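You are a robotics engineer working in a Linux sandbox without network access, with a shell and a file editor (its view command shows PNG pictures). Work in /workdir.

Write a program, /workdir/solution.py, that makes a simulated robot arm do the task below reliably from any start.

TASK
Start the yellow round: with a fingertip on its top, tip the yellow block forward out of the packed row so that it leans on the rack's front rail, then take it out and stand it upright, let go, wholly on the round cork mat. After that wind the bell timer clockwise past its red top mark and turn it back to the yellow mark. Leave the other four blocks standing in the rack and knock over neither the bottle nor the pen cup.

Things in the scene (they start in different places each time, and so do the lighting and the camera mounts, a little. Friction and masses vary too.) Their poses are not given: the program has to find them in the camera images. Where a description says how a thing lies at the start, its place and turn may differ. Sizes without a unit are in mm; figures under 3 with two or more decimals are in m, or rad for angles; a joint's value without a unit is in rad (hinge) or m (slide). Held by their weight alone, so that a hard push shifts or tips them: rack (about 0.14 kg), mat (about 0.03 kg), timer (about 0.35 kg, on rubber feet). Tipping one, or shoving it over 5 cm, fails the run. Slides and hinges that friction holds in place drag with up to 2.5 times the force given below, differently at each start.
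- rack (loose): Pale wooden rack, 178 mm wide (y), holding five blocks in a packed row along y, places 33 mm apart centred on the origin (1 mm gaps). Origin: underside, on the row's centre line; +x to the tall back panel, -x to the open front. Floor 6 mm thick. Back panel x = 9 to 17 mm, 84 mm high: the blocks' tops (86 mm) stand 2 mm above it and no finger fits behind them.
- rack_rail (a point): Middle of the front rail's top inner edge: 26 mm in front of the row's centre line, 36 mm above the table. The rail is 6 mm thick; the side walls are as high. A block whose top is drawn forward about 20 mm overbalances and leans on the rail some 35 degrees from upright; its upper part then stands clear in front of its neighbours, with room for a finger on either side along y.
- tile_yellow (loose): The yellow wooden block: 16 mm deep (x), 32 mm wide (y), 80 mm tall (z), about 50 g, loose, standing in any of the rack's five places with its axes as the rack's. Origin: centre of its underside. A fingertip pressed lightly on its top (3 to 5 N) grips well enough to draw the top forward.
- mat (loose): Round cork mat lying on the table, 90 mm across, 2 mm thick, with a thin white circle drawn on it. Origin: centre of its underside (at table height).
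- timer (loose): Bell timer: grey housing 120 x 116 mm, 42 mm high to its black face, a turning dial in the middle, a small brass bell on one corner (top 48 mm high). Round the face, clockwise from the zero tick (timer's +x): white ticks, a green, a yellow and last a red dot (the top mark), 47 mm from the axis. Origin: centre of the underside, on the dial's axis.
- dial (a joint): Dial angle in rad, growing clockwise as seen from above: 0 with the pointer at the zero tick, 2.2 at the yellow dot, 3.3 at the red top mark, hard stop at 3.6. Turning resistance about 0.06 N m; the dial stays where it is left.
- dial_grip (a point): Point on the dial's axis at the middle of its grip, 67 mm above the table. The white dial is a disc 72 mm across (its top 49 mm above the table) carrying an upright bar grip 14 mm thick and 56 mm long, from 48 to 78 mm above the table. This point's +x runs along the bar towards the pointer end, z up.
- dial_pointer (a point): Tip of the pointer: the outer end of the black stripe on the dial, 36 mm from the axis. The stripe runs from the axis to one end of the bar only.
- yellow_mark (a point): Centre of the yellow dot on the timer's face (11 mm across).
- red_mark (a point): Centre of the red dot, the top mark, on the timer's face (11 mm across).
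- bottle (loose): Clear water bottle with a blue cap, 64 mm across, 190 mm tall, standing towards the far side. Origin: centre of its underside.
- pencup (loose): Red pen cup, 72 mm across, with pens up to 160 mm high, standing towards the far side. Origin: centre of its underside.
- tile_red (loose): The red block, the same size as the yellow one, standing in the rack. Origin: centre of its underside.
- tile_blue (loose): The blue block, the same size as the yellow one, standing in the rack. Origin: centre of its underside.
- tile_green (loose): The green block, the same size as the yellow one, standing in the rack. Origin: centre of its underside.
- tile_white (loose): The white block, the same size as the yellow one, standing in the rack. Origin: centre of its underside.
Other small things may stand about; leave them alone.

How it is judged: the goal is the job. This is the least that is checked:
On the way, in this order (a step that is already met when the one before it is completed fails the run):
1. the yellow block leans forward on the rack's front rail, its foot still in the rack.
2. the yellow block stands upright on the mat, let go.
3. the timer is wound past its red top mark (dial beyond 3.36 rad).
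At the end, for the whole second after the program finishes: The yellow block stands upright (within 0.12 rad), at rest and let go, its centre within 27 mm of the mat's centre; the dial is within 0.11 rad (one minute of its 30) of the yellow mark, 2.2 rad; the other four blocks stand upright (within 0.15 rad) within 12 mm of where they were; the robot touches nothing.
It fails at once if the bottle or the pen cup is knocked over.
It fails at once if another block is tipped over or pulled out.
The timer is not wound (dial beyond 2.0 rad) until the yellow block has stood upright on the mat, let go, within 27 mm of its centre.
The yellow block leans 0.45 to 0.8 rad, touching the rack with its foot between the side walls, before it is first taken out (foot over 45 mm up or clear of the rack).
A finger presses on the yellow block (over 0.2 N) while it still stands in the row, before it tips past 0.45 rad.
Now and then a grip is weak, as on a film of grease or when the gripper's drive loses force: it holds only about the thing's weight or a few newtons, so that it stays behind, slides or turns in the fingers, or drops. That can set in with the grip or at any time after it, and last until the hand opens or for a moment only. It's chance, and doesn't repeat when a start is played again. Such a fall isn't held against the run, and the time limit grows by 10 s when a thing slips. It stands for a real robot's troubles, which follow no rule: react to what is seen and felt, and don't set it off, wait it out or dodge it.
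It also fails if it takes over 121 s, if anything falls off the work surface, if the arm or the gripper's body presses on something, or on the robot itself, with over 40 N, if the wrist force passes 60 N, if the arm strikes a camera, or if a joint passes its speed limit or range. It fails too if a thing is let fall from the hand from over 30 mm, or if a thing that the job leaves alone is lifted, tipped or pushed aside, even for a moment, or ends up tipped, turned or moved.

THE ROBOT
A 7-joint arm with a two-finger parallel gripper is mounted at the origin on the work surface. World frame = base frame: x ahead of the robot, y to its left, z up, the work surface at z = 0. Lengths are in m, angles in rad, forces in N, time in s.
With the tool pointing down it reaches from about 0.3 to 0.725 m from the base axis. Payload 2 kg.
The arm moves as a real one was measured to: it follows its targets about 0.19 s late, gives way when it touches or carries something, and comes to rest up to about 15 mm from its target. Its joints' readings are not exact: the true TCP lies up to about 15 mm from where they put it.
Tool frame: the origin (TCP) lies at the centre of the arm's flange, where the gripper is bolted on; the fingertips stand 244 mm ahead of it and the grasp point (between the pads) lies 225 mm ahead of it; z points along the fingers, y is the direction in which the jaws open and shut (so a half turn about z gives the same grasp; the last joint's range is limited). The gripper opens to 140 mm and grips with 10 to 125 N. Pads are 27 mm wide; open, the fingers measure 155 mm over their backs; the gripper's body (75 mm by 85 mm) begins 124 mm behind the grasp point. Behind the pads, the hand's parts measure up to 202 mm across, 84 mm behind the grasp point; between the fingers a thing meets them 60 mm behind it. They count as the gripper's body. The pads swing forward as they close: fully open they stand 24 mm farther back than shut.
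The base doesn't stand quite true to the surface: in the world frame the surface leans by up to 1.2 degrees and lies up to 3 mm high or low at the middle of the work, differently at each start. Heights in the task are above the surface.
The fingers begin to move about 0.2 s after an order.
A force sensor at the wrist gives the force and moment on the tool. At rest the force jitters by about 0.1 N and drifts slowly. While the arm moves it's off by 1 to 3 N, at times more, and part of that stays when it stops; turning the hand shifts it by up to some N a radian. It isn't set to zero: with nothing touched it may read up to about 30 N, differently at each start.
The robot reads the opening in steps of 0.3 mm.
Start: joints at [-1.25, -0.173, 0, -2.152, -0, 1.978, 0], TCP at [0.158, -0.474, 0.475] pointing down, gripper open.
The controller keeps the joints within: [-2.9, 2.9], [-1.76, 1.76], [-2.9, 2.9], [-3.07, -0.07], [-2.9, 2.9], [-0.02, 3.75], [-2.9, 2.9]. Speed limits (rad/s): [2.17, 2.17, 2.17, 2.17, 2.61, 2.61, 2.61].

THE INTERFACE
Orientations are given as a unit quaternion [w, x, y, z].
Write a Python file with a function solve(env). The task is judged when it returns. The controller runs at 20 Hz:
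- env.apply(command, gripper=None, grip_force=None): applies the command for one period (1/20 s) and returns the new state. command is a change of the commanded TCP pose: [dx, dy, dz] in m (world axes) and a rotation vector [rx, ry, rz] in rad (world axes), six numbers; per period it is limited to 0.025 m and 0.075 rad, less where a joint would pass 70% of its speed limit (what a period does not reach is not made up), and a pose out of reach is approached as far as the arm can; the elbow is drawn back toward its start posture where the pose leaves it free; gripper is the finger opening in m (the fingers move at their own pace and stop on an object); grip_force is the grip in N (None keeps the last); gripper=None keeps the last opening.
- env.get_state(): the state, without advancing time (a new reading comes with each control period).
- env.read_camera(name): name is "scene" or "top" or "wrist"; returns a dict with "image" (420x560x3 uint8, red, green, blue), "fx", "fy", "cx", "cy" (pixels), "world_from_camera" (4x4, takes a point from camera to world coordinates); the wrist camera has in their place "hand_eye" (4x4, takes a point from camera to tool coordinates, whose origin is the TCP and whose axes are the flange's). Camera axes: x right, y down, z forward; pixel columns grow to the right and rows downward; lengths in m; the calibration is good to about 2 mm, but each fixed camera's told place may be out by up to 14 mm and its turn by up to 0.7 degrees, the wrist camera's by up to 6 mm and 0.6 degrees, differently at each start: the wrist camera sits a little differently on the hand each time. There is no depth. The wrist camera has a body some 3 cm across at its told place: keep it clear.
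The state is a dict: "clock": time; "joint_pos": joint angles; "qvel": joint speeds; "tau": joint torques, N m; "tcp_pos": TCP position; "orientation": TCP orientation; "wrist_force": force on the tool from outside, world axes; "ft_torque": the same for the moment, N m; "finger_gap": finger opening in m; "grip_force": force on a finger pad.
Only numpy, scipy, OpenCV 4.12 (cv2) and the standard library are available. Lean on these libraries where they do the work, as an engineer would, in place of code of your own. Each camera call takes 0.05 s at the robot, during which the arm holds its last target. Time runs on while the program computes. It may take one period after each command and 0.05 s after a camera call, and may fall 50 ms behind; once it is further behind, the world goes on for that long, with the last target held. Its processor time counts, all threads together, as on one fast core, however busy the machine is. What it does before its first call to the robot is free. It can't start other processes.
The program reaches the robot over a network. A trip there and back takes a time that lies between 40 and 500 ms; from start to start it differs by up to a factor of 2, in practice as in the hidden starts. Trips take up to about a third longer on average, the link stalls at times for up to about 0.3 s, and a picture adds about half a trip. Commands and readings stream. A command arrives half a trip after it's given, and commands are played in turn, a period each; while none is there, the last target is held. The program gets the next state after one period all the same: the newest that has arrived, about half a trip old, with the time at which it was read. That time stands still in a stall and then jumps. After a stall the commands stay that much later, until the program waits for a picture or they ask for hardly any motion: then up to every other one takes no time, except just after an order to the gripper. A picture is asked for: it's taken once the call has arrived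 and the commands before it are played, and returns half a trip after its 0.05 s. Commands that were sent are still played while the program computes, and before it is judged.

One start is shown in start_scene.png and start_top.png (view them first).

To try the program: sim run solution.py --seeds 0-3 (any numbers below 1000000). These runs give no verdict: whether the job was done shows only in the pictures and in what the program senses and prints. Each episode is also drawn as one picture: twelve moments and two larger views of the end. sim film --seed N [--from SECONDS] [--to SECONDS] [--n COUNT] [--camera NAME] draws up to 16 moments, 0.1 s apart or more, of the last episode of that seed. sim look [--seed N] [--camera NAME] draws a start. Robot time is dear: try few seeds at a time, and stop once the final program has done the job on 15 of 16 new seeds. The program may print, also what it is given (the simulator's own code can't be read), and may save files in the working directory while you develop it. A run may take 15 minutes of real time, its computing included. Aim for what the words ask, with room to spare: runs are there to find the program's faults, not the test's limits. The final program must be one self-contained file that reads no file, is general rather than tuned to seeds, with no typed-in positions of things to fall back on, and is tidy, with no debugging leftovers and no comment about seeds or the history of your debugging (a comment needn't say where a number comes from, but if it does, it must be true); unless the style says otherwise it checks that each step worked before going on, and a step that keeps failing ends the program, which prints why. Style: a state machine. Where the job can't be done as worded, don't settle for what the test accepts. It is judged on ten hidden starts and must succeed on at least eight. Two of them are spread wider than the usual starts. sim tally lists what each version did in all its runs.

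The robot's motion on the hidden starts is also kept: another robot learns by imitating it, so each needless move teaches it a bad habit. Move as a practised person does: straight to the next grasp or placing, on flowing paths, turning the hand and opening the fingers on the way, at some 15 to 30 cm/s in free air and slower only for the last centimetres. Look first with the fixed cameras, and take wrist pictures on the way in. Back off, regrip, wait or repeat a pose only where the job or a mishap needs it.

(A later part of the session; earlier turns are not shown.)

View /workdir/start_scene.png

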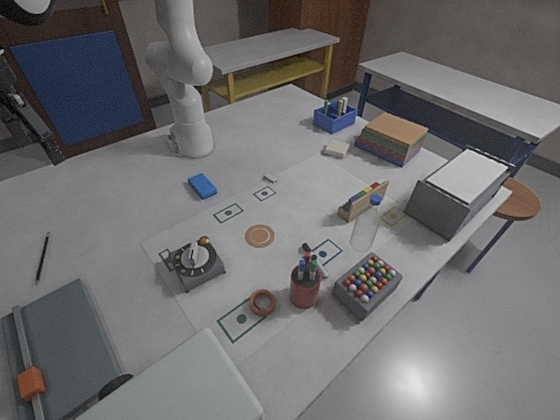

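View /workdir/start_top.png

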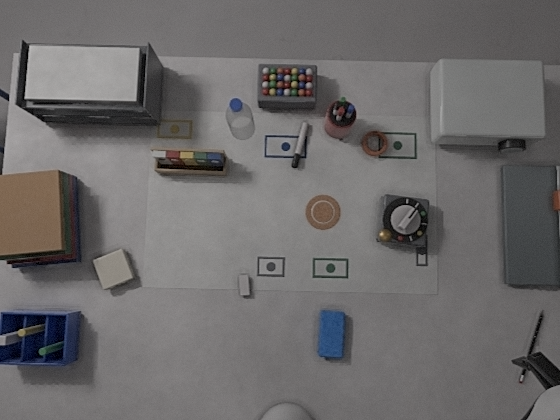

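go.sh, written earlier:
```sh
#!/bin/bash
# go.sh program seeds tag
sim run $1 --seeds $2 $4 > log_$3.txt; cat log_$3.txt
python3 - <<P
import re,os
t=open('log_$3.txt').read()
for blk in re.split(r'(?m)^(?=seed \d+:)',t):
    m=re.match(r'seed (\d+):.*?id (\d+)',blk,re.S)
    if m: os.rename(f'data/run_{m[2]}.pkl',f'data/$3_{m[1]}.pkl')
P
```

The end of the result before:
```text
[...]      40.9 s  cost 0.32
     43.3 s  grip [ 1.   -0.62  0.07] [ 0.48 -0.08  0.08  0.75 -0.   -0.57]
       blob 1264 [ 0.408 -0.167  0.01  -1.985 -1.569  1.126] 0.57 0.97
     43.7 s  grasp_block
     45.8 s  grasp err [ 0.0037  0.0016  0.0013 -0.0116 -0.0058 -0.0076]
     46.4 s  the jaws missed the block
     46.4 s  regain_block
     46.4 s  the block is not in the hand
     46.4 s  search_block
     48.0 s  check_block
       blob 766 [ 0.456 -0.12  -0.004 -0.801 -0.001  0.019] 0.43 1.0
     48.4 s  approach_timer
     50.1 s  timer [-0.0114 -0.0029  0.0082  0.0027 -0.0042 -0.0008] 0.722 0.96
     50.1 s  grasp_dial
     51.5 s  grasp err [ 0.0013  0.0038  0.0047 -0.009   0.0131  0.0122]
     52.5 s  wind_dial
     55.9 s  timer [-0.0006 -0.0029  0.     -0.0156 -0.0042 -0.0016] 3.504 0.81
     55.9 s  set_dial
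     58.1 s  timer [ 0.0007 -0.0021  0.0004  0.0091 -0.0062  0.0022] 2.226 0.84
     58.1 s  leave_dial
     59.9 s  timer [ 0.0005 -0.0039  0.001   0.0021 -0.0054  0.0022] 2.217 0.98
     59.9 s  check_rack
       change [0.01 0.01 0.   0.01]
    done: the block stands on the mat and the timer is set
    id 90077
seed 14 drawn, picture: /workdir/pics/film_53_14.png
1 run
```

```bash
cd /workdir && wc solution.py && sed -n 1,700p solution.py
```

```bash
cd /workdir && cat go.sh dev.py fault.py ed.py end.py; sim tally; ls
```

```text
 1391  7924 67853 solution.py
"""Tip the yellow block out of its rack, stand it on the cork mat, then set the bell timer.

The fixed cameras give a first map, the wrist camera measures each thing on the way in, and
touch ends the last millimetres.  A hand pose is (x, y, z, yaw, roll, pitch) of the point
where the shut fingertips meet; with all angles zero the hand points down, jaws along y.
"""
import itertools
from collections import Counter, deque
from typing import NamedTuple

import cv2
import numpy as np
from scipy.interpolate import make_interp_spline
from scipy.ndimage import convolve1d
from scipy.optimize import least_squares
from scipy.spatial.transform import Rotation

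# Robot
PERIOD = 0.05
ARM_LAG = 0.19
LINKS = ((0, 0.333, 0), (0, 0, -1), (0, 0.316, 1), (0.0825, 0, 1), (-0.0825, 0.384, -1), (0, 0, 1),
         (0.088, 0.107, 1))   # offset, length and twist in quarter turns, joint by joint
JOINT_STEP = 0.55 * PERIOD * np.array([2.17, 2.17, 2.17, 2.17, 2.61, 2.61, 2.61])
TIP = 0.244                   # flange to the shut fingertips
PAD_HALF_WIDTH = 0.0135
REACH = (0.29, 0.68)          # comfortable shoulder-to-wrist distances
WRIST_RANGE = 2.6             # comfortable travel of the last joint, either way
FAST, NEAR, SLOW = 0.25, 0.08, 0.03
TURN_RATE = 1.1
LEVER = 0.15                  # length that weighs an angle against a distance

# Things
BLOCK = np.array([0.016, 0.032, 0.080])
COLOURS = ("yellow", "red", "green", "blue", "white")
SLOTS = (np.arange(5) - 2) * 0.033
RACK_FLOOR, ROW_TOP = 0.006, 0.086
RAIL_X, RAIL_TOP = -0.026, 0.036
MAT_RADIUS, MAT_TOP = 0.045, 0.002
FACE_TOP, MARK_RADIUS = 0.042, 0.047
DISC_TOP, DISC_RADIUS = 0.049, 0.036
BAR_TOP, BAR_LENGTH, BAR_THICKNESS = 0.078, 0.056, 0.014
DOTS = {"green": 1.1, "yellow": 2.2, "red": 3.3}
TICKS = (0.0, 0.55, 1.65, 2.75)

LEAN = 0.63                   # of a block that rests on the rail

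# Job
PRESS = 4.0                   # fingertip force on the block's top
DRAW = 0.029                  # how far the fingertip draws the top forward
GRASP_DEPTH = 0.026           # fingertips below the block's top
SPARE_OPENING = 0.028         # jaws wider than the thing they go round
BLOCK_GRIP, DIAL_GRIP = 30, 15
BEARING = 10.0                # force down on the dial while it is turned
AWKWARD = 3.0                 # cost above which a way to grasp is better avoided
WOUND, WIND_TO, SET_TO = 3.40, 3.49, DOTS["yellow"]

UP = np.array([0.0, 0.0, 1.0])
DOWNWARD = np.diag([1.0, -1.0, -1.0])


class Failure(Exception):
    """The job cannot go on."""


# ---------------------------------------------------------------- geometry

def frame(position=(0, 0, 0), rotation=np.eye(3)):
    result = np.eye(4)
    result[:3, :3], result[:3, 3] = rotation, position
    return result


def placed(pose):
    """Frame from a position followed by up to three angles: yaw, roll and forward lean.  Takes batches."""
    pose = np.asarray(pose, float)
    angles = np.zeros(pose.shape[:-1] + (3,))
    angles[..., :min(pose.shape[-1] - 3, 3)] = pose[..., 3:6]
    result = np.zeros(pose.shape[:-1] + (4, 4))
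    result[..., :3, :3] = Rotation.from_euler("ZXY", angles * [1, 1, -1]).as_matrix()
    result[..., :3, 3], result[..., 3, 3] = pose[..., :3], 1
    return result


def pose_of(transform, near_yaw=0.0):
    """Inverse of placed(), with the yaw taken within half a turn of near_yaw."""
    yaw, roll, lean = Rotation.from_matrix(transform[:3, :3]).as_euler("ZXY")
    return np.r_[transform[:3, 3], near_yaw + wrap(yaw - near_yaw), roll, -lean]


def moved(pose, shift):
    return pose + np.r_[shift, 0, 0, 0]


def transform(matrix, points):
    points = np.asarray(points)
    shift = matrix[..., :3, 3]
    return points @ np.swapaxes(matrix[..., :3, :3], -1, -2) + (shift if points.ndim == 1 else shift[..., None, :])


def turn_between(start, end):
    """Rotation vector that takes one frame's orientation to the other's."""
    return Rotation.from_matrix(end[:3, :3] @ start[:3, :3].T).as_rotvec()


def twist_between(start, end):
    return np.r_[end[:3, 3] - start[:3, 3], turn_between(start, end)]


def wrap(angle):
    return (angle + np.pi) % (2 * np.pi) - np.pi


def polar(radius, angle, z=0.0):
    return np.stack(np.broadcast_arrays(radius * np.cos(angle), radius * np.sin(angle), z), -1)


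def combinations(*axes):
    return np.stack(np.meshgrid(*axes, indexing="ij"), -1).reshape(-1, len(axes))


def spread(points, guesses):
    """Model points as placed by each guess (x, y, z, yaw)."""
    cos, sin = np.cos(guesses[:, 3:4]), np.sin(guesses[:, 3:4])
    x, y, z = np.asarray(points).T
    return np.stack([cos * x - sin * y, sin * x + cos * y, z + 0 * cos], -1) + guesses[:, None, :3]


FLANGE = frame([0, 0, TIP], DOWNWARD)     # the flange in the hand's frame


def pad_setback(gap):
    """How far the fingertips stand behind their shut place at this opening."""
    return 0.1 - np.sqrt(0.1 ** 2 - (gap / 2 - 0.004) ** 2)


# ---------------------------------------------------------------- pictures

class View:
    """A picture, scaled so that the table is white, and the pose of its camera."""

    def __init__(self, shot, pose, cast=None):
        self.focal = np.array([shot["fx"], shot["fy"]])
        self.centre = np.array([shot["cx"], shot["cy"]])
        self.pose = pose
        rgb = shot["image"].astype(np.float32)
        some = rgb[::6, ::6].reshape(-1, 3)
        level = some.mean(1)
        grey = some[(np.ptp(some, axis=1) < 0.25 * level) & (level >= np.median(level))]
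        white = np.median(grey, axis=0)
        self.cast = white / white.mean() if cast is None else cast
        self.rgb = rgb / (self.cast * white.mean())
        self.clear = np.ones(rgb.shape[:2], np.float32)

    def project(self, points):
        local = (np.asarray(points) - self.pose[:3, 3]) @ self.pose[:3, :3]
        return local[..., :2] / np.maximum(local[..., 2:], 1e-3) * self.focal + self.centre

    def hide(self, corners):
        """Mark the outline of a convex body as blocking the view."""
        cv2.fillConvexPoly(self.clear, cv2.convexHull(np.int32(self.project(corners))), 0.0)

    @staticmethod
    def read(image, pixels):
        flat = pixels.astype(np.float32).reshape(-1, pixels.shape[-2], 2)
        values = cv2.remap(image, flat, None, cv2.INTER_LINEAR)
        return values.reshape(pixels.shape[:-1] + image.shape[2:])

    def colours(self, points):
        return self.read(self.rgb, self.project(points))

    def shows(self, points, colour):
        """How much each point looks the given colour, from 0 to 1; 0 where it is hidden."""
        return self.read(likeness(self.rgb, colour) * self.clear, self.project(points))


def likeness(rgb, colour):
    r, g, b = np.moveaxis(rgb, -1, 0)
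    level = (r + g + b) / 3 + 0.1
    excess = {
        "red": lambda: r - np.maximum(g, b) - 2 * np.abs(g - b),
        "green": lambda: 2 * (g - np.maximum(r, 0.9 * b)),
        "blue": lambda: b - np.maximum(r, g),
        "yellow": lambda: 2 * g - r - b - 3 * np.maximum(g - r, 0),
        "wood": lambda: 3 * np.minimum(r - g, g - b),
        "white": lambda: level - 0.55 - 2 * np.abs(r - b) - 2 * np.abs(g - b),
        "black": lambda: 0.75 - level,
    }[colour]()
    return np.clip(excess / level / 0.4, 0, 1)


# ---------------------------------------------------------------- first map, from the fixed cameras

CELL = 0.003
PLAN = np.dstack(np.meshgrid(np.arange(0.2, 0.9, CELL), np.arange(-0.55, 0.55, CELL), 0.0, indexing="ij"))
ORDERS = np.array(list(itertools.permutations(range(5))))


def ring_mean(plan, inner, outer):
    n = int(outer / CELL) + 1
    radius = np.hypot(*np.mgrid[-n:n + 1, -n:n + 1]) * CELL
    kernel = np.float32((radius >= inner) & (radius <= outer))
    return cv2.filter2D(plan, -1, kernel / kernel.sum())


def nearby(plan, distance):
    return cv2.dilate(plan, np.ones((2 * int(distance / CELL) + 1,) * 2))


def best_place(score, least, name):
    if score.max() < least:
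        raise Failure(f"the {name} is not to be seen")
    return PLAN[np.unravel_index(score.argmax(), score.shape)].copy()


def match_rack(view, guesses):
    """The guess that best shows five colours in a wooden rack: (pose, yellow's slot, score)."""
    tops = spread(combinations(SLOTS, [-0.004, 0.004], [-0.011, 0.011]) @ [[0, 1, 0], [1, 0, 0], [0, 1, 0]]
                  + ROW_TOP * UP, guesses)
    seen = view.colours(tops)
    match = np.stack([likeness(seen, colour).reshape(-1, 5, 4).mean(2) for colour in COLOURS], -1)
    wood = spread(np.r_[combinations([0.013], SLOTS, [0.084]), combinations([-0.029], SLOTS, [RAIL_TOP])], guesses)
    wooden = 2 * likeness(view.colours(wood), "wood").mean(1)
    short = np.argsort(match.max(1).sum(1) + wooden)[-50:]
    totals = match[short][:, np.arange(5), ORDERS].sum(-1) + wooden[short, None]
    best, order = np.unravel_index(totals.argmax(), totals.shape)
    return guesses[short[best]], list(ORDERS[order]).index(0), totals.max()


def find_rack(top):
    tops = PLAN + ROW_TOP * UP
    blue = ring_mean(top.shows(tops, "blue"), 0, 0.012)
    spots = PLAN[(blue == nearby(blue, 0.009)) & (blue > 0.15) & (nearby(top.shows(tops, "wood"), 0.04) > 0.3)]
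    yaw, slot = combinations(np.arange(-1.2, 1.2, 0.05), SLOTS).T
    guesses = np.concatenate([np.c_[spot - polar(slot, yaw + np.pi / 2), yaw] for spot in spots] or [np.zeros((1, 4))])
    rough = match_rack(top, guesses)[0]
    shifts = np.arange(-0.006, 0.007, 0.002)
    pose, slot, score = match_rack(top, rough + combinations(shifts, shifts, [0], np.arange(-0.06, 0.07, 0.02)))
    if score < 3:
        raise Failure("the rack is not to be seen")
    return pose, slot


def find_mat(top):
    cork = top.shows(PLAN, "wood")
    filled = np.minimum(ring_mean(cork, 0, 0.02), ring_mean(cork, 0.032, 0.043))
    return best_place(filled - ring_mean(cork, 0.049, 0.06), 0.4, "mat")


def find_timer(top):
    """The timer's pose (x, y, z, yaw) and its dial's angle."""
    grey = np.minimum(top.colours(PLAN + 0.045 * UP).mean(-1), 1.1)
    disc = np.minimum(ring_mean(grey, 0, 0.02), ring_mean(grey, 0.02, 0.033))
    dots = np.minimum(*(nearby(top.shows(PLAN + FACE_TOP * UP, colour), 0.06) for colour in ("red", "green")))
    centre = best_place((disc - ring_mean(grey, 0.040, 0.054)) * (dots > 0.2), 0.2, "timer")
    pose = match_timer(top, np.r_[centre, 0] + combinations([0], [0], [0], np.arange(-np.pi, np.pi, 0.03)))
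    return pose, match_dial(top, placed(pose))


def match_timer(view, guesses):
    marks = [(colour, [angle]) for colour, angle in DOTS.items()] + [("white", TICKS)]
    score = sum(view.shows(spread(polar(MARK_RADIUS, -np.array(angles), FACE_TOP), guesses), colour).mean(1)
                for colour, angles in marks)
    around = np.arange(0, 2 * np.pi, 0.4)
    score += view.shows(spread(polar(0.040, around, FACE_TOP), guesses), "black").mean(1)
    score += view.shows(spread(polar(0.033, around, DISC_TOP), guesses), "white").mean(1)
    return guesses[score.argmax()]


def match_dial(view, timer):
    """Dial angle at which the bar's top shows a dark stripe between bright margins."""
    angles = np.arange(-0.4, 4.0, 0.02)
    guesses = np.c_[np.zeros((len(angles), 3)), -angles]
    left, stripe, right = (
        view.colours(transform(timer, spread(combinations(np.arange(0.005, 0.025, 0.002), [y], [BAR_TOP]), guesses)))
        .mean(-1) for y in (-0.005, 0, 0.005))
    return angles[(np.minimum(left, right) - stripe).mean(1).argmax()]


def find_bottle(top, scene):
    cap = top.shows(PLAN + 0.188 * UP, "blue")
    from_side = nearby(ring_mean(scene.shows(PLAN + 0.183 * UP, "blue"), 0, 0.012), 0.04)
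    return best_place((ring_mean(cap, 0, 0.014) - 2 * ring_mean(cap, 0.022, 0.032)) * from_side, 0.1, "bottle")


def find_pen_cup(top, scene):
    wall = ring_mean(top.shows(PLAN + 0.06 * UP, "red"), 0.025, 0.04)
    from_side = nearby(ring_mean(scene.shows(PLAN + 0.04 * UP, "red"), 0, 0.035), 0.02)
    return best_place(wall * from_side, 0.03, "pen cup")


# ---------------------------------------------------------------- close measurement by model edges

def polyline(corners, step=0.002):
    """Edge samples (point, direction) along a chain of corners."""
    samples = []
    for start, end in zip(np.array(corners[:-1]), np.array(corners[1:])):
        length = np.linalg.norm(end - start)
        count = max(2, int(length / step))
        points = start + (np.arange(count)[:, None] + 0.5) / count * (end - start)
        samples.append(np.stack([points, np.tile((end - start) / length, (count, 1))], 1))
    return np.concatenate(samples)


def rim(centre, radius, count):
    angles = np.linspace(0, 2 * np.pi, count, endpoint=False)
    return np.stack([centre + polar(radius, angles), polar(1.0, angles + np.pi / 2)], 1)


def carried(matrix, edges):
    return np.stack([transform(matrix, edges[:, 0]), edges[:, 1] @ matrix[:3, :3].T], 1)


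def any_change(step):
    return np.linalg.norm(step, axis=-1) / np.sqrt(3)


def brightening(step):
    return step.mean(-1)


def seek_edges(view, edges, reach, contrast):
    """The strongest picture edge across each model edge: its pixel, its normal, and whether it is usable."""
    pixels = view.project(edges[:, 0])
    along = view.project(edges[:, 0] + 1e-4 * edges[:, 1]) - pixels
    along /= np.linalg.norm(along, axis=1, keepdims=True)
    normal = along[:, ::-1] * [1, -1]
    offsets = np.arange(-reach - 1, reach + 1.1, 0.5)
    scan = pixels[:, None] + offsets[:, None] * normal[:, None]
    profile = np.mean([view.read(view.rgb, scan + k * along[:, None]) for k in (-1, 0, 1)], 0)
    strength, offsets = contrast(profile[:, 4:] - profile[:, :-4]), offsets[2:-2]
    peak = np.argmax(strength * (1 - 0.4 * (offsets / reach) ** 2), 1).clip(1, len(offsets) - 2)
    before, at, after = (strength[np.arange(len(peak)), peak + k] for k in (-1, 0, 1))
    shift = offsets[peak] + 0.5 * np.clip((before - after) / (2 * np.minimum(before - 2 * at + after, -1e-6)), -1, 1)
    usable = (at > 0.04) & (view.read(view.clear, scan).min(1) > 0.99)
    return pixels + shift[:, None] * normal, normal, usable


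def fit_edges(view, model, start, doubt, reaches=(6, 3, 2), contrast=any_change):
    """Fit model(x) -> edges to the picture; returns x and the share of the visible edges that agree."""
    x, doubt = np.array(start, float), np.array(doubt)
    for reach in reaches:
        found, normal, usable = seek_edges(view, model(x), reach, contrast)

        def misses(x):
            return ((view.project(model(x)[usable, 0]) - found[usable]) * normal[usable]).sum(1)

        def residuals(x):
            scale, miss = reach / 3, misses(x)
            return np.r_[np.sign(miss) * scale * np.sqrt(np.log1p((miss / scale) ** 2)), (x - start) / doubt]

        x = least_squares(residuals, x, x_scale=doubt, max_nfev=8).x
    visible = view.read(view.clear, view.project(model(x)[:, 0])).sum()
    return x, np.sum(np.abs(misses(x)) < 1) / max(visible, 0.25 * len(usable))


def calibrate_wrist(shot):
< truncated lines 358-417 >
...002)
    heights = [0] if known else np.arange(-0.02, 0.021, 0.01)
    rough = match_timer(view, rough + combinations(shifts, shifts, heights, np.arange(-0.09, 0.1, 0.03)))
    rough = np.r_[rough[:3], guess[3] + wrap(rough[3] - guess[3]), guess[4:]]

    disc = rim(DISC_TOP * UP, DISC_RADIUS, 40)
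    camera = transform(np.linalg.inv(placed(rough)), view.pose[:3, 3])
    disc[disc[:, 0, :2] @ camera[:2] > DISC_RADIUS ** 2, 0, 2] = FACE_TOP
    tick = [polyline([[0.042, y, FACE_TOP], [0.052, y, FACE_TOP]]) for y in (-0.0016, 0.0016)]
    face = np.concatenate([rim(polar(MARK_RADIUS, -angle, FACE_TOP), 0.0055, 16) for angle in DOTS.values()]
                          + [carried(placed([0, 0, 0, -angle]), side) for angle in TICKS for side in tick] + [disc])
    stripe = polyline([[0.024, -0.0025, BAR_TOP], [0, -0.0025, BAR_TOP], [0, 0.0025, BAR_TOP],
                       [0.024, 0.0025, BAR_TOP]], 0.0015)
    doubt = [0.004, 0.004, 0.001 if known else 0.01, 0.1, 0.004, 0.004, 0.1]
    pose, _ = fit_edges(view, lambda x: carried(placed(x), face), rough, doubt[:6], (4, 2))

    def model(x):
        return carried(placed(x), np.concatenate([face, carried(placed([0, 0, 0, -x[6]]), stripe)]))

    fitted, agreement = fit_edges(view, model, np.r_[pose, match_dial(view, placed(pose))], doubt, (3, 2))
    return fitted[:6], fitted[6], agreement


# ---------------------------------------------------------------- the yellow block, by its silhouette

CORNERS = combinations([-0.5, 0.5], [-0.5, 0.5], [0, 1]) * BLOCK
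FACES = np.array([[0, 1, 3, 2], [4, 6, 7, 5], [0, 4, 5, 1], [2, 3, 7, 6], [0, 2, 6, 4], [1, 5, 7, 3]])
EDGES = np.array([(a, b) for a, b in itertools.combinations(range(8), 2) if b - a in (1, 2, 4) and a & b == a])
BORDERS = np.array([[((a, b) in sides) - ((b, a) in sides) for a, b in EDGES]
                    for sides in (list(zip(face, np.roll(face, -1))) for face in FACES)])


def warmth_and_hue(rgb):
    r, g, b = np.moveaxis(rgb, -1, 0)
    return (r - b) / (r + 0.05), (g - b) / np.maximum(r - b, 0.02)


def typical_colour(view, points):
    """Median warmth and hue of those points that are in view."""
    clear = view.read(view.clear, view.project(points)) > 0.99
    return np.median(warmth_and_hue(view.colours(points[clear] if clear.any() else points)), axis=1)


class Yellow:
    """The yellow block's colour under this light, learnt while it stands in the rack."""

    def __init__(self, view, rack, slot):
        top = combinations([-0.004, 0, 0.004], SLOTS[slot] + np.linspace(-0.011, 0.011, 7), [ROW_TOP])
        rail = combinations([-0.029], np.linspace(-0.08, 0.08, 30), [RAIL_TOP])
        self.warmth, self.hue = typical_colour(view, transform(rack, top))
        self.wood_hue = typical_colour(view, transform(rack, rail))[1]

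    def evidence(self, view, mat=None):
        """Per pixel, from -1 to 1, for the block against wood or, given its place, against the cork mat."""
        warmth, hue = warmth_and_hue(cv2.GaussianBlur(view.rgb, (0, 0), 0.7))
        if mat is None:
            border = 0.5 * (self.hue + self.wood_hue)
        else:
            cork_hue = typical_colour(view, mat + polar(0.038, np.arange(0, 6.2, 0.1), MAT_TOP))[1]
            border = 0.3 * self.hue + 0.7 * min(cork_hue, self.wood_hue + 0.02)
        tests = [(hue - border) / (0.6 * max(self.hue - border, 0.03)), (1.15 - hue) / 0.15,
                 5 * warmth / self.warmth - 2]
        return np.float32(np.clip(np.min(tests, 0), -1, 1) * view.clear)


def cover(view, evidence, blocks, corners=CORNERS):
    """Evidence summed inside each block's silhouette, by Green's theorem, and the silhouette's area."""
    pixels = view.project(transform(blocks, corners))
    start, end = pixels[:, EDGES[:, 0]], pixels[:, EDGES[:, 1]]
    along = start[:, :, None] + (np.arange(8)[:, None] + 0.5) / 8 * (end - start)[:, :, None]
    along = np.clip(along, 0, np.array(evidence.shape[::-1]) - 1).reshape(len(blocks), -1, 2)
    running = view.read(np.cumsum(evidence, 1) - evidence / 2, along).reshape(len(blocks), 12, 8).mean(2)
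    rise = (end - start)[..., 1]
    sums, areas = (running * rise) @ BORDERS.T, ((start + end)[..., 0] / 2 * rise) @ BORDERS.T
    return (np.sign(areas) * sums).sum(1) / 2, np.abs(areas).sum(1) / 2


def locate_block(view, evidence, place, guesses, doubt, oddness=0.0, corners=CORNERS):
    """Best guess for place(guess) -> block frame, refined on its edges, and how yellow it is (-1 to 1)."""
    sums, areas = cover(view, evidence, place(guesses), corners)
    rough = guesses[np.argmax(sums - oddness * areas.min())]
    points = transform(place(rough), corners)
    normals = np.cross(points[FACES[:, 1]] - points[FACES[:, 0]], points[FACES[:, 2]] - points[FACES[:, 1]])
    facing = (normals * (view.pose[:3, 3] - points[FACES[:, 0]])).sum(1) > 0
    edges = np.concatenate([polyline(corners[edge]) for edge in EDGES[np.abs(BORDERS[facing]).any(0)]])
    best, _ = fit_edges(view, lambda x: carried(place(x), edges), rough, doubt, (3, 2))
    sums, areas = cover(view, evidence, place(best[None]), corners)
    return best, sums[0] / areas[0]


def in_slot(rack, slot, x):
    """Block frames in a slot from (dx, dy, dz, yaw, roll, lean); the front reaches no farther than the rail."""
    toe = np.array(x, float)
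    lean = np.minimum(toe[..., 5], 0.65)
    toe[..., 0] += np.maximum(-BLOCK[0] / 2, RAIL_X + (RAIL_TOP - RACK_FLOOR) * np.tan(lean))
    return rack @ frame([0, SLOTS[slot], RACK_FLOOR]) @ placed(toe) @ frame([BLOCK[0] / 2, 0, 0])


def measure_in_slot(view, yellow, rack, slot):
    """The block's frame in its slot, its lean, and how yellow it looks there."""
    guesses = combinations([-0.002, 0, 0.002], np.arange(-0.004, 0.0041, 0.001), [0], [0], [0],
                           np.arange(0.01, 0.8, 0.02))
    oddness = 0.1 * np.minimum(np.abs(guesses[:, 5] - LEAN) / 0.1, 1)
    over_rail = CORNERS.copy()
    over_rail[[0, 2], 2] = 0.034
    best, quality = locate_block(view, yellow.evidence(view), lambda x: in_slot(rack, slot, x), guesses,
                                 [0.001, 0.002, 0.0005, 0.005, 0.002, 0.01], oddness, over_rail)
    return in_slot(rack, slot, best), best[5], quality


def measure_in_hand(view, evidence, hand, held):
    """The block's frame in the hand, where it may have slid or turned between the pads."""
    pinch = frame([0, 0, GRASP_DEPTH / 2])
    nominal = np.linalg.inv(pinch) @ held

    def place(x):
        return hand @ pinch @ placed(x) @ nominal

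    def oddness(x):
        return 0.08 * ((x[:, 0] / 0.012) ** 2 + (x[:, 2] / 0.006) ** 2 + (x[:, 5] / 0.12) ** 2) ** 0.35

    guesses = combinations(np.arange(-0.012, 0.013, 0.003), [0], np.arange(-0.024, 0.009, 0.008), [0], [0],
                           np.arange(-1.0, 1.01, 0.05))
    sums, areas = cover(view, evidence, place(guesses))
    guesses = guesses[np.argmax(sums - oddness(guesses) * areas.min())] + combinations(
        np.arange(-0.004, 0.0041, 0.001), [0], np.arange(-0.008, 0.009, 0.002), [0], [0], np.arange(-0.1, 0.11, 0.02))
    best, quality = locate_block(view, evidence, place, guesses, [0.002, 0.0005, 0.0007, 0.002, 0.002, 0.02],
                                 oddness(guesses))
    return np.linalg.inv(hand) @ place(best), quality


def fit_blob(view, evidence, pixel, ground):
    """The frame of a block that stands, lies or is propped at this pixel, and how yellow it looks."""
    ray = view.pose[:3, :3] @ np.r_[(pixel - view.centre) / view.focal, 1]
    found = []
    for turn, lean in [(0, 0), *itertools.product((0, np.pi / 2), (np.pi / 2, 1.2, 0.8))]:
        centred = placed([0, 0, 0, turn]) @ frame(-BLOCK[2] / 2 * UP)
        height = ground - transform(placed([0, 0, 0, 0, 0, lean]) @ centred, CORNERS)[:, 2].min()
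        guess = np.r_[view.pose[:3, 3] + ray * (height - view.pose[2, 3]) / ray[2], 0, 0, lean]
        for reach, turns in ((0.016, np.arange(0, 6.2, 0.26)), (0.005, np.arange(-0.14, 0.15, 0.07))):
            shifts = np.linspace(-reach, reach, 5)
            guesses = guess + combinations(shifts, shifts, [0], turns, [0], [0])
            sums = cover(view, evidence, placed(guesses) @ centred)[0]
            guess = guesses[sums.argmax()]
        found.append((sums.max() * (1 if lean in (0, np.pi / 2) else 0.88), guess, centred))
    _, guess, centred = max(found, key=lambda option: option[0])
    shifts = [-0.002, 0, 0.002]
    best, quality = locate_block(view, evidence, lambda x: placed(x) @ centred,
                                 guess + combinations(shifts, shifts, [-0.004, 0, 0.004], [-0.04, 0, 0.04], [0], [0]),
                                 [0.003, 0.003, 0.002, 0.05, 0.003, 0.005])
    return placed(best) @ centred, quality


def measure_loose(view, evidence, expected, within):
    """The frame of the block if it rests within some distance of the expected place on the table, else None."""
    _, labels, stats, centroids = cv2.connectedComponentsWithStats(
        cv2.morphologyEx(np.uint8(evidence > 0.2), cv2.MORPH_OPEN, np.ones((3, 3))))
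    scale = view.focal[0] / np.linalg.norm(view.pose[:3, 3] - expected)
    sizes = stats[:, cv2.CC_STAT_AREA] / scale ** 2
    distances = np.linalg.norm(centroids - view.project(expected), axis=1) / scale
    blobs = [i for i in np.argsort(distances) if i > 0 and 3e-4 < sizes[i] < 6e-3 and distances[i] < within + 0.05]
    for blob in blobs[:4]:
        block, quality = fit_blob(view, evidence, centroids[blob], expected[2])
        covered = cover(view, np.float32(labels == blob), block[None])[0][0] / stats[blob, cv2.CC_STAT_AREA]
        print("   blob", round(sizes[blob] * 1e6), pose_of(block).round(3), round(quality, 2), round(covered, 2))  #DBG
        if quality > 0.35 and covered > 0.7:
            return block
    return None


def top_end_first(view, block, foot):
    """Name a lying block's ends: its white spot lies towards the top; failing that, it toppled away from foot."""
    flipped = block @ frame(BLOCK[2] * UP, DOWNWARD)
    if block[2, 2] > 0.2:
        return block
    spot = combinations([-BLOCK[0] / 2, BLOCK[0] / 2], [-0.004, 0, 0.004], [0.052, 0.056, 0.06])
    scores = []
    for option in (block, flipped):
        facing = np.sign(transform(np.linalg.inv(option), view.pose[:3, 3])[0]) == np.sign(spot[:, 0])
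        warmth = warmth_and_hue(view.colours(transform(option, spot[facing])))[0]
        scores.append(-np.median(warmth) - np.linalg.norm((option[:3, 3] - foot)[:2]))
    return block if scores[0] >= scores[1] else flipped


# ---------------------------------------------------------------- the arm

WEIGHTS = np.array([1, 1, 1, LEVER, LEVER, LEVER])
SLACK = np.array([0.012, 0.012, 0.008, 0.03, 0.03, 0.02])     # what joint friction can hold the hand off by
ALL_AXES = np.ones(6)
NOT_HEIGHT = np.array([1, 1, 0, 1, 1, 1])


class JointModel:
    """Follows the controller's choice of joint angles, to foresee how fast a step makes the joints go."""

    TWISTS = [frame([offset, 0, 0], Rotation.from_euler("x", twist * np.pi / 2).as_matrix()) @ frame(length * UP)
              for offset, length, twist in LINKS]

    def __init__(self, angles):
        self.angles = np.array(angles)
        self.update()

    def update(self):
        turns = placed(np.c_[np.zeros((7, 3)), self.angles])
        links = np.array(list(itertools.accumulate(self.TWISTS @ turns, np.matmul)))
        self.flange, axes = links[-1], links[:, :3, 2]
        self.jacobian = np.r_[np.cross(axes, self.flange[:3, 3] - links[:, :3, 3]).T, axes.T]
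        self.inverse = self.jacobian.T @ np.linalg.inv(self.jacobian @ self.jacobian.T + 1e-4 * np.eye(6))

    def haste(self, start, end):
        """The step between two flange frames, as a share of the largest that the joints should make."""
        return np.abs(self.inverse @ twist_between(start, end) / JOINT_STEP).max()

    def advance(self, flange, measured):
        drift = 0.05 * (measured - self.angles) - 0.04 * self.angles * (np.arange(7) == 2)
        change = drift + self.inverse @ (twist_between(self.flange, flange) - self.jacobian @ drift)
        self.angles = self.angles + change / max(np.abs(change / JOINT_STEP).max() / 1.3, 1)
        self.update()


class Arm:
    """Streams smooth paths.  A trim (shift and rotation vector) takes out the error that joint friction leaves."""

    def __init__(self, env):
        self.env = env
        self.state = env.get_state()
        self.target = pose_of(self.hand(), self.state["joint_pos"][0])
        self.sent = self.hand() @ FLANGE
        self.trim = np.zeros(6)
        self.easing = []
        self.history = deque([(self.target, self.trim)] * 40, maxlen=40)
        self.forces = deque([self.state["wrist_force"]] * 40, maxlen=40)
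        self.picture_times = []
        self.hand_eye = self.cast = None
        self.joints = JointModel(self.state["joint_pos"])
        self.opening = self.grip = None

    def hand(self):
        rotation = Rotation.from_quat(self.state["orientation"], scalar_first=True)
        return frame(self.state["tcp_pos"], rotation.as_matrix()) @ np.linalg.inv(FLANGE)

    def pose(self):
        return pose_of(self.hand(), self.target[3])

    @property
    def gap(self):
        return self.state["finger_gap"]

    def lift_force(self, readings):
        """Upward force on the hand, with the sensor's offset, over the last few readings."""
        return np.median(np.array(self.forces)[-readings:, 2])

    @property
    def delay(self):
        """Periods from a command to the reading that shows it; a picture takes one and a half trips."""
        trip = (np.median(self.picture_times) - PERIOD) / 1.5
        return int(np.clip(round((trip + ARM_LAG) / PERIOD), 5, 20))

    def shoot(self, camera):
        asked = self.env.get_state()["clock"]
        shot = self.env.read_camera(camera)
        self.state = self.env.get_state()
        self.picture_times.append(self.state["clock"] - asked)
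        self.history.extend([(self.target, self.trim)] * self.delay)
        return shot

    def look(self, camera="wrist"):
        if camera != "wrist":
            shot = self.shoot(camera)
            return View(shot, shot["world_from_camera"])
        self.hold(0.15, trimmed=0)
        view = View(self.shoot(camera), self.hand() @ FLANGE @ self.hand_eye, self.cast)
        self.cast = view.cast
        half, back = self.gap / 2, pad_setback(self.gap)
        pad = combinations([-0.015, 0.015], [half - 0.001, half + 0.009], [back, back + 0.065])
        links = np.r_[combinations([-0.018, 0.018], [half + 0.004, half + 0.025], [back + 0.06]),
                      combinations([-0.018, 0.018], [0.006, 0.075], [0.17])]
        for part, side in itertools.product((pad, links), (1, -1)):
            view.hide(transform(self.hand(), part * [1, side, 1]))
        return view

    def step(self, target, trimmed=ALL_AXES):
        if self.easing:
            self.trim = self.trim + self.easing.pop()
        hand = placed(target)
```

```text
#!/bin/bash
# go.sh program seeds tag
sim run $1 --seeds $2 $4 > log_$3.txt; cat log_$3.txt
python3 - <<P
import re,os
t=open('log_$3.txt').read()
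for blk in re.split(r'(?m)^(?=seed \d+:)',t):
    m=re.match(r'seed (\d+):.*?id (\d+)',blk,re.S)
    if m: os.rename(f'data/run_{m[2]}.pkl',f'data/$3_{m[1]}.pkl')
P
import sys; sys.path.insert(0,'/workdir')
from rec import Rec
import numpy as np
np.set_printoptions(suppress=True,linewidth=200)
NS={}
exec(compile(open('/workdir/solution.py').read(),'solution.py','exec'),NS)
def solve(env):
    env=Rec(env)
    step=NS['Arm'].step
    def logged(self,*a,**k):
        step(self,*a,**k); env.notes.append((self.target.copy(),self.trim.copy(),self.delay))
    NS['Arm'].step=logged
    try:
        NS['solve'](env)
    finally: env.save()
import sys; sys.path.insert(0,'/workdir')
from rec import Rec
import numpy as np
np.set_printoptions(suppress=True,linewidth=200)
NS={}
exec(compile(open('/workdir/solution.py').read(),'solution.py','exec'),NS)
KIND=open('/workdir/kind.txt').read().split()
class Faulty(Rec):
    state=None;n=0;seen=None
    def apply(s,c,gripper=None,grip_force=None):
        s.n+=1;first=s.seen.count(s.state)==1
        if first and KIND[0]=='drop' and s.state==KIND[1] and int(KIND[2])<=s.n<int(KIND[3]): gripper=float(KIND[4])
        return Rec.apply(s,c,gripper,grip_force)
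def solve(env):
    env=Faulty(env);env.seen=[]
    step=NS['Arm'].step;say=NS['Job'].say
    def logged(self,*a,**k):
        step(self,*a,**k); env.notes.append((self.target.copy(),self.trim.copy(),self.delay))
    def said(self,*t):
        say(self,*t)
        if len(t)==1 and hasattr(self,str(t[0])):
            env.state=t[0];env.n=0;env.seen.append(t[0])
            if KIND[0]=='turn' and t[0]=='carry_block' and env.seen.count(t[0])==1:
                P=NS['frame']([0,0,.013]);self.held=P@NS['placed']([0,0,0,0,0,float(KIND[1])])@np.linalg.inv(P)@self.held
    NS['Arm'].step=logged;NS['Job'].say=said
    try: NS['solve'](env)
    finally: env.save()
s=open('/workdir/solution.py').read()
def rep(a,b):
    global s
    assert s.count(a)==1,(s.count(a),a)
    s=s.replace(a,b)
def between(a,b,new):
    global s
    assert s.count(a)==1,(s.count(a),a)
    i=s.index(a);j=s.index(b,i) if b else len(s);s=s[:i]+new+s[j:]
def save(): open('/workdir/solution.py','w').write(s)
import sys,glob
from an import *
ims=[]
for f in sorted(glob.glob(f'data/{sys.argv[1]}_*.pkl'),key=lambda f:int(f.split('_')[-1][:-4])):
    r=pickle.load(open(f,'rb'));a,b=r['pics'][0][1],r['pics'][-1][1]
    if r['pics'][-1][0]!='top': print(f,'no end');continue
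    va=S.View(a,a['world_from_camera']);vb=S.View(b,b['world_from_camera']);rack,slot=S.find_rack(va)
    out=[]
    for k in range(5):
        if k==slot: continue
        g=S.combinations(np.arange(-.012,.0121,.001),S.SLOTS[k]+np.arange(-.016,.0161,.001),[.086]);P=S.transform(S.placed(rack),g)
        sh=S.combinations(np.arange(-.015,.0151,.001),np.arange(-.015,.0151,.001),[0])
        e=((vb.colours(P+sh[:,None])-va.colours(P))**2).sum((1,2));out.append((sh[e.argmin()][:2]*1e3).round().astype(int).tolist())
    print(f,out)
    im=np.hstack([a['image'][80:320,110:470,::-1],b['image'][80:320,110:470,::-1]]).copy();cv2.putText(im,f[5:-4],(5,230),0,.6,(0,255,255),2);ims.append(im)
sheet(ims,'m0.png',2,1.4)
version 1, probe0.py: 2 runs, on seeds 0-1; peak wrist force 0 N, highest fall 0 mm, largest shift of a thing to be left alone 0 mm
version 2, probe0.py: 24 runs, on seeds 0-23; peak wrist force 0 N, highest fall 0 mm, largest shift of a thing to be left alone 0 mm
version 3, probe1.py: 1 runs, on seeds 2; peak wrist force 13 N, highest fall 0 mm, largest shift of a thing to be left alone 0 mm
version 4, dev.py: 1 runs, on seeds 2; peak wrist force 53 N, highest fall 0 mm, largest shift of a thing to be left alone 3 mm
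version 5, dev.py: 11 runs, on seeds 0-6; peak wrist force 16 N, highest fall 21 mm, largest shift of a thing to be left alone 47 mm
version 6, dev.py: 6 runs, on seeds 7-12; peak wrist force 17 N, highest fall 0 mm, largest shift of a thing to be left alone 35 mm
version 7, dev.py: 3 runs, on seeds 7-9; peak wrist force 16 N, highest fall 0 mm, largest shift of a thing to be left alone 4 mm
version 8, fault.py: 5 runs, on seeds 13-16; peak wrist force 17 N, highest fall 19 mm, largest shift of a thing to be left alone 5 mm
The program as it stands hasn't run.
an.py
data
dev.py
ed.py
end.py
fault.py
go.sh
kind.txt
lift.py
log0.txt
log_a.txt
log_b.txt
log_c.txt
log_d.txt
log_e.txt
log_f.txt
log_g1.txt
log_g2.txt
log_g3.txt
log_g4.txt
log_p1.txt
m0.png
m1.png
pics
probe0.py
probe1.py
rec.py
show.py
solution.py
start_scene.png
start_top.png
t1.py
t10.py
t2.py
t3.py
t4.py
t5.py
t6.py
t7.py
t8.py
t9.py
vis0.py
vis1.py
vis2.py
```

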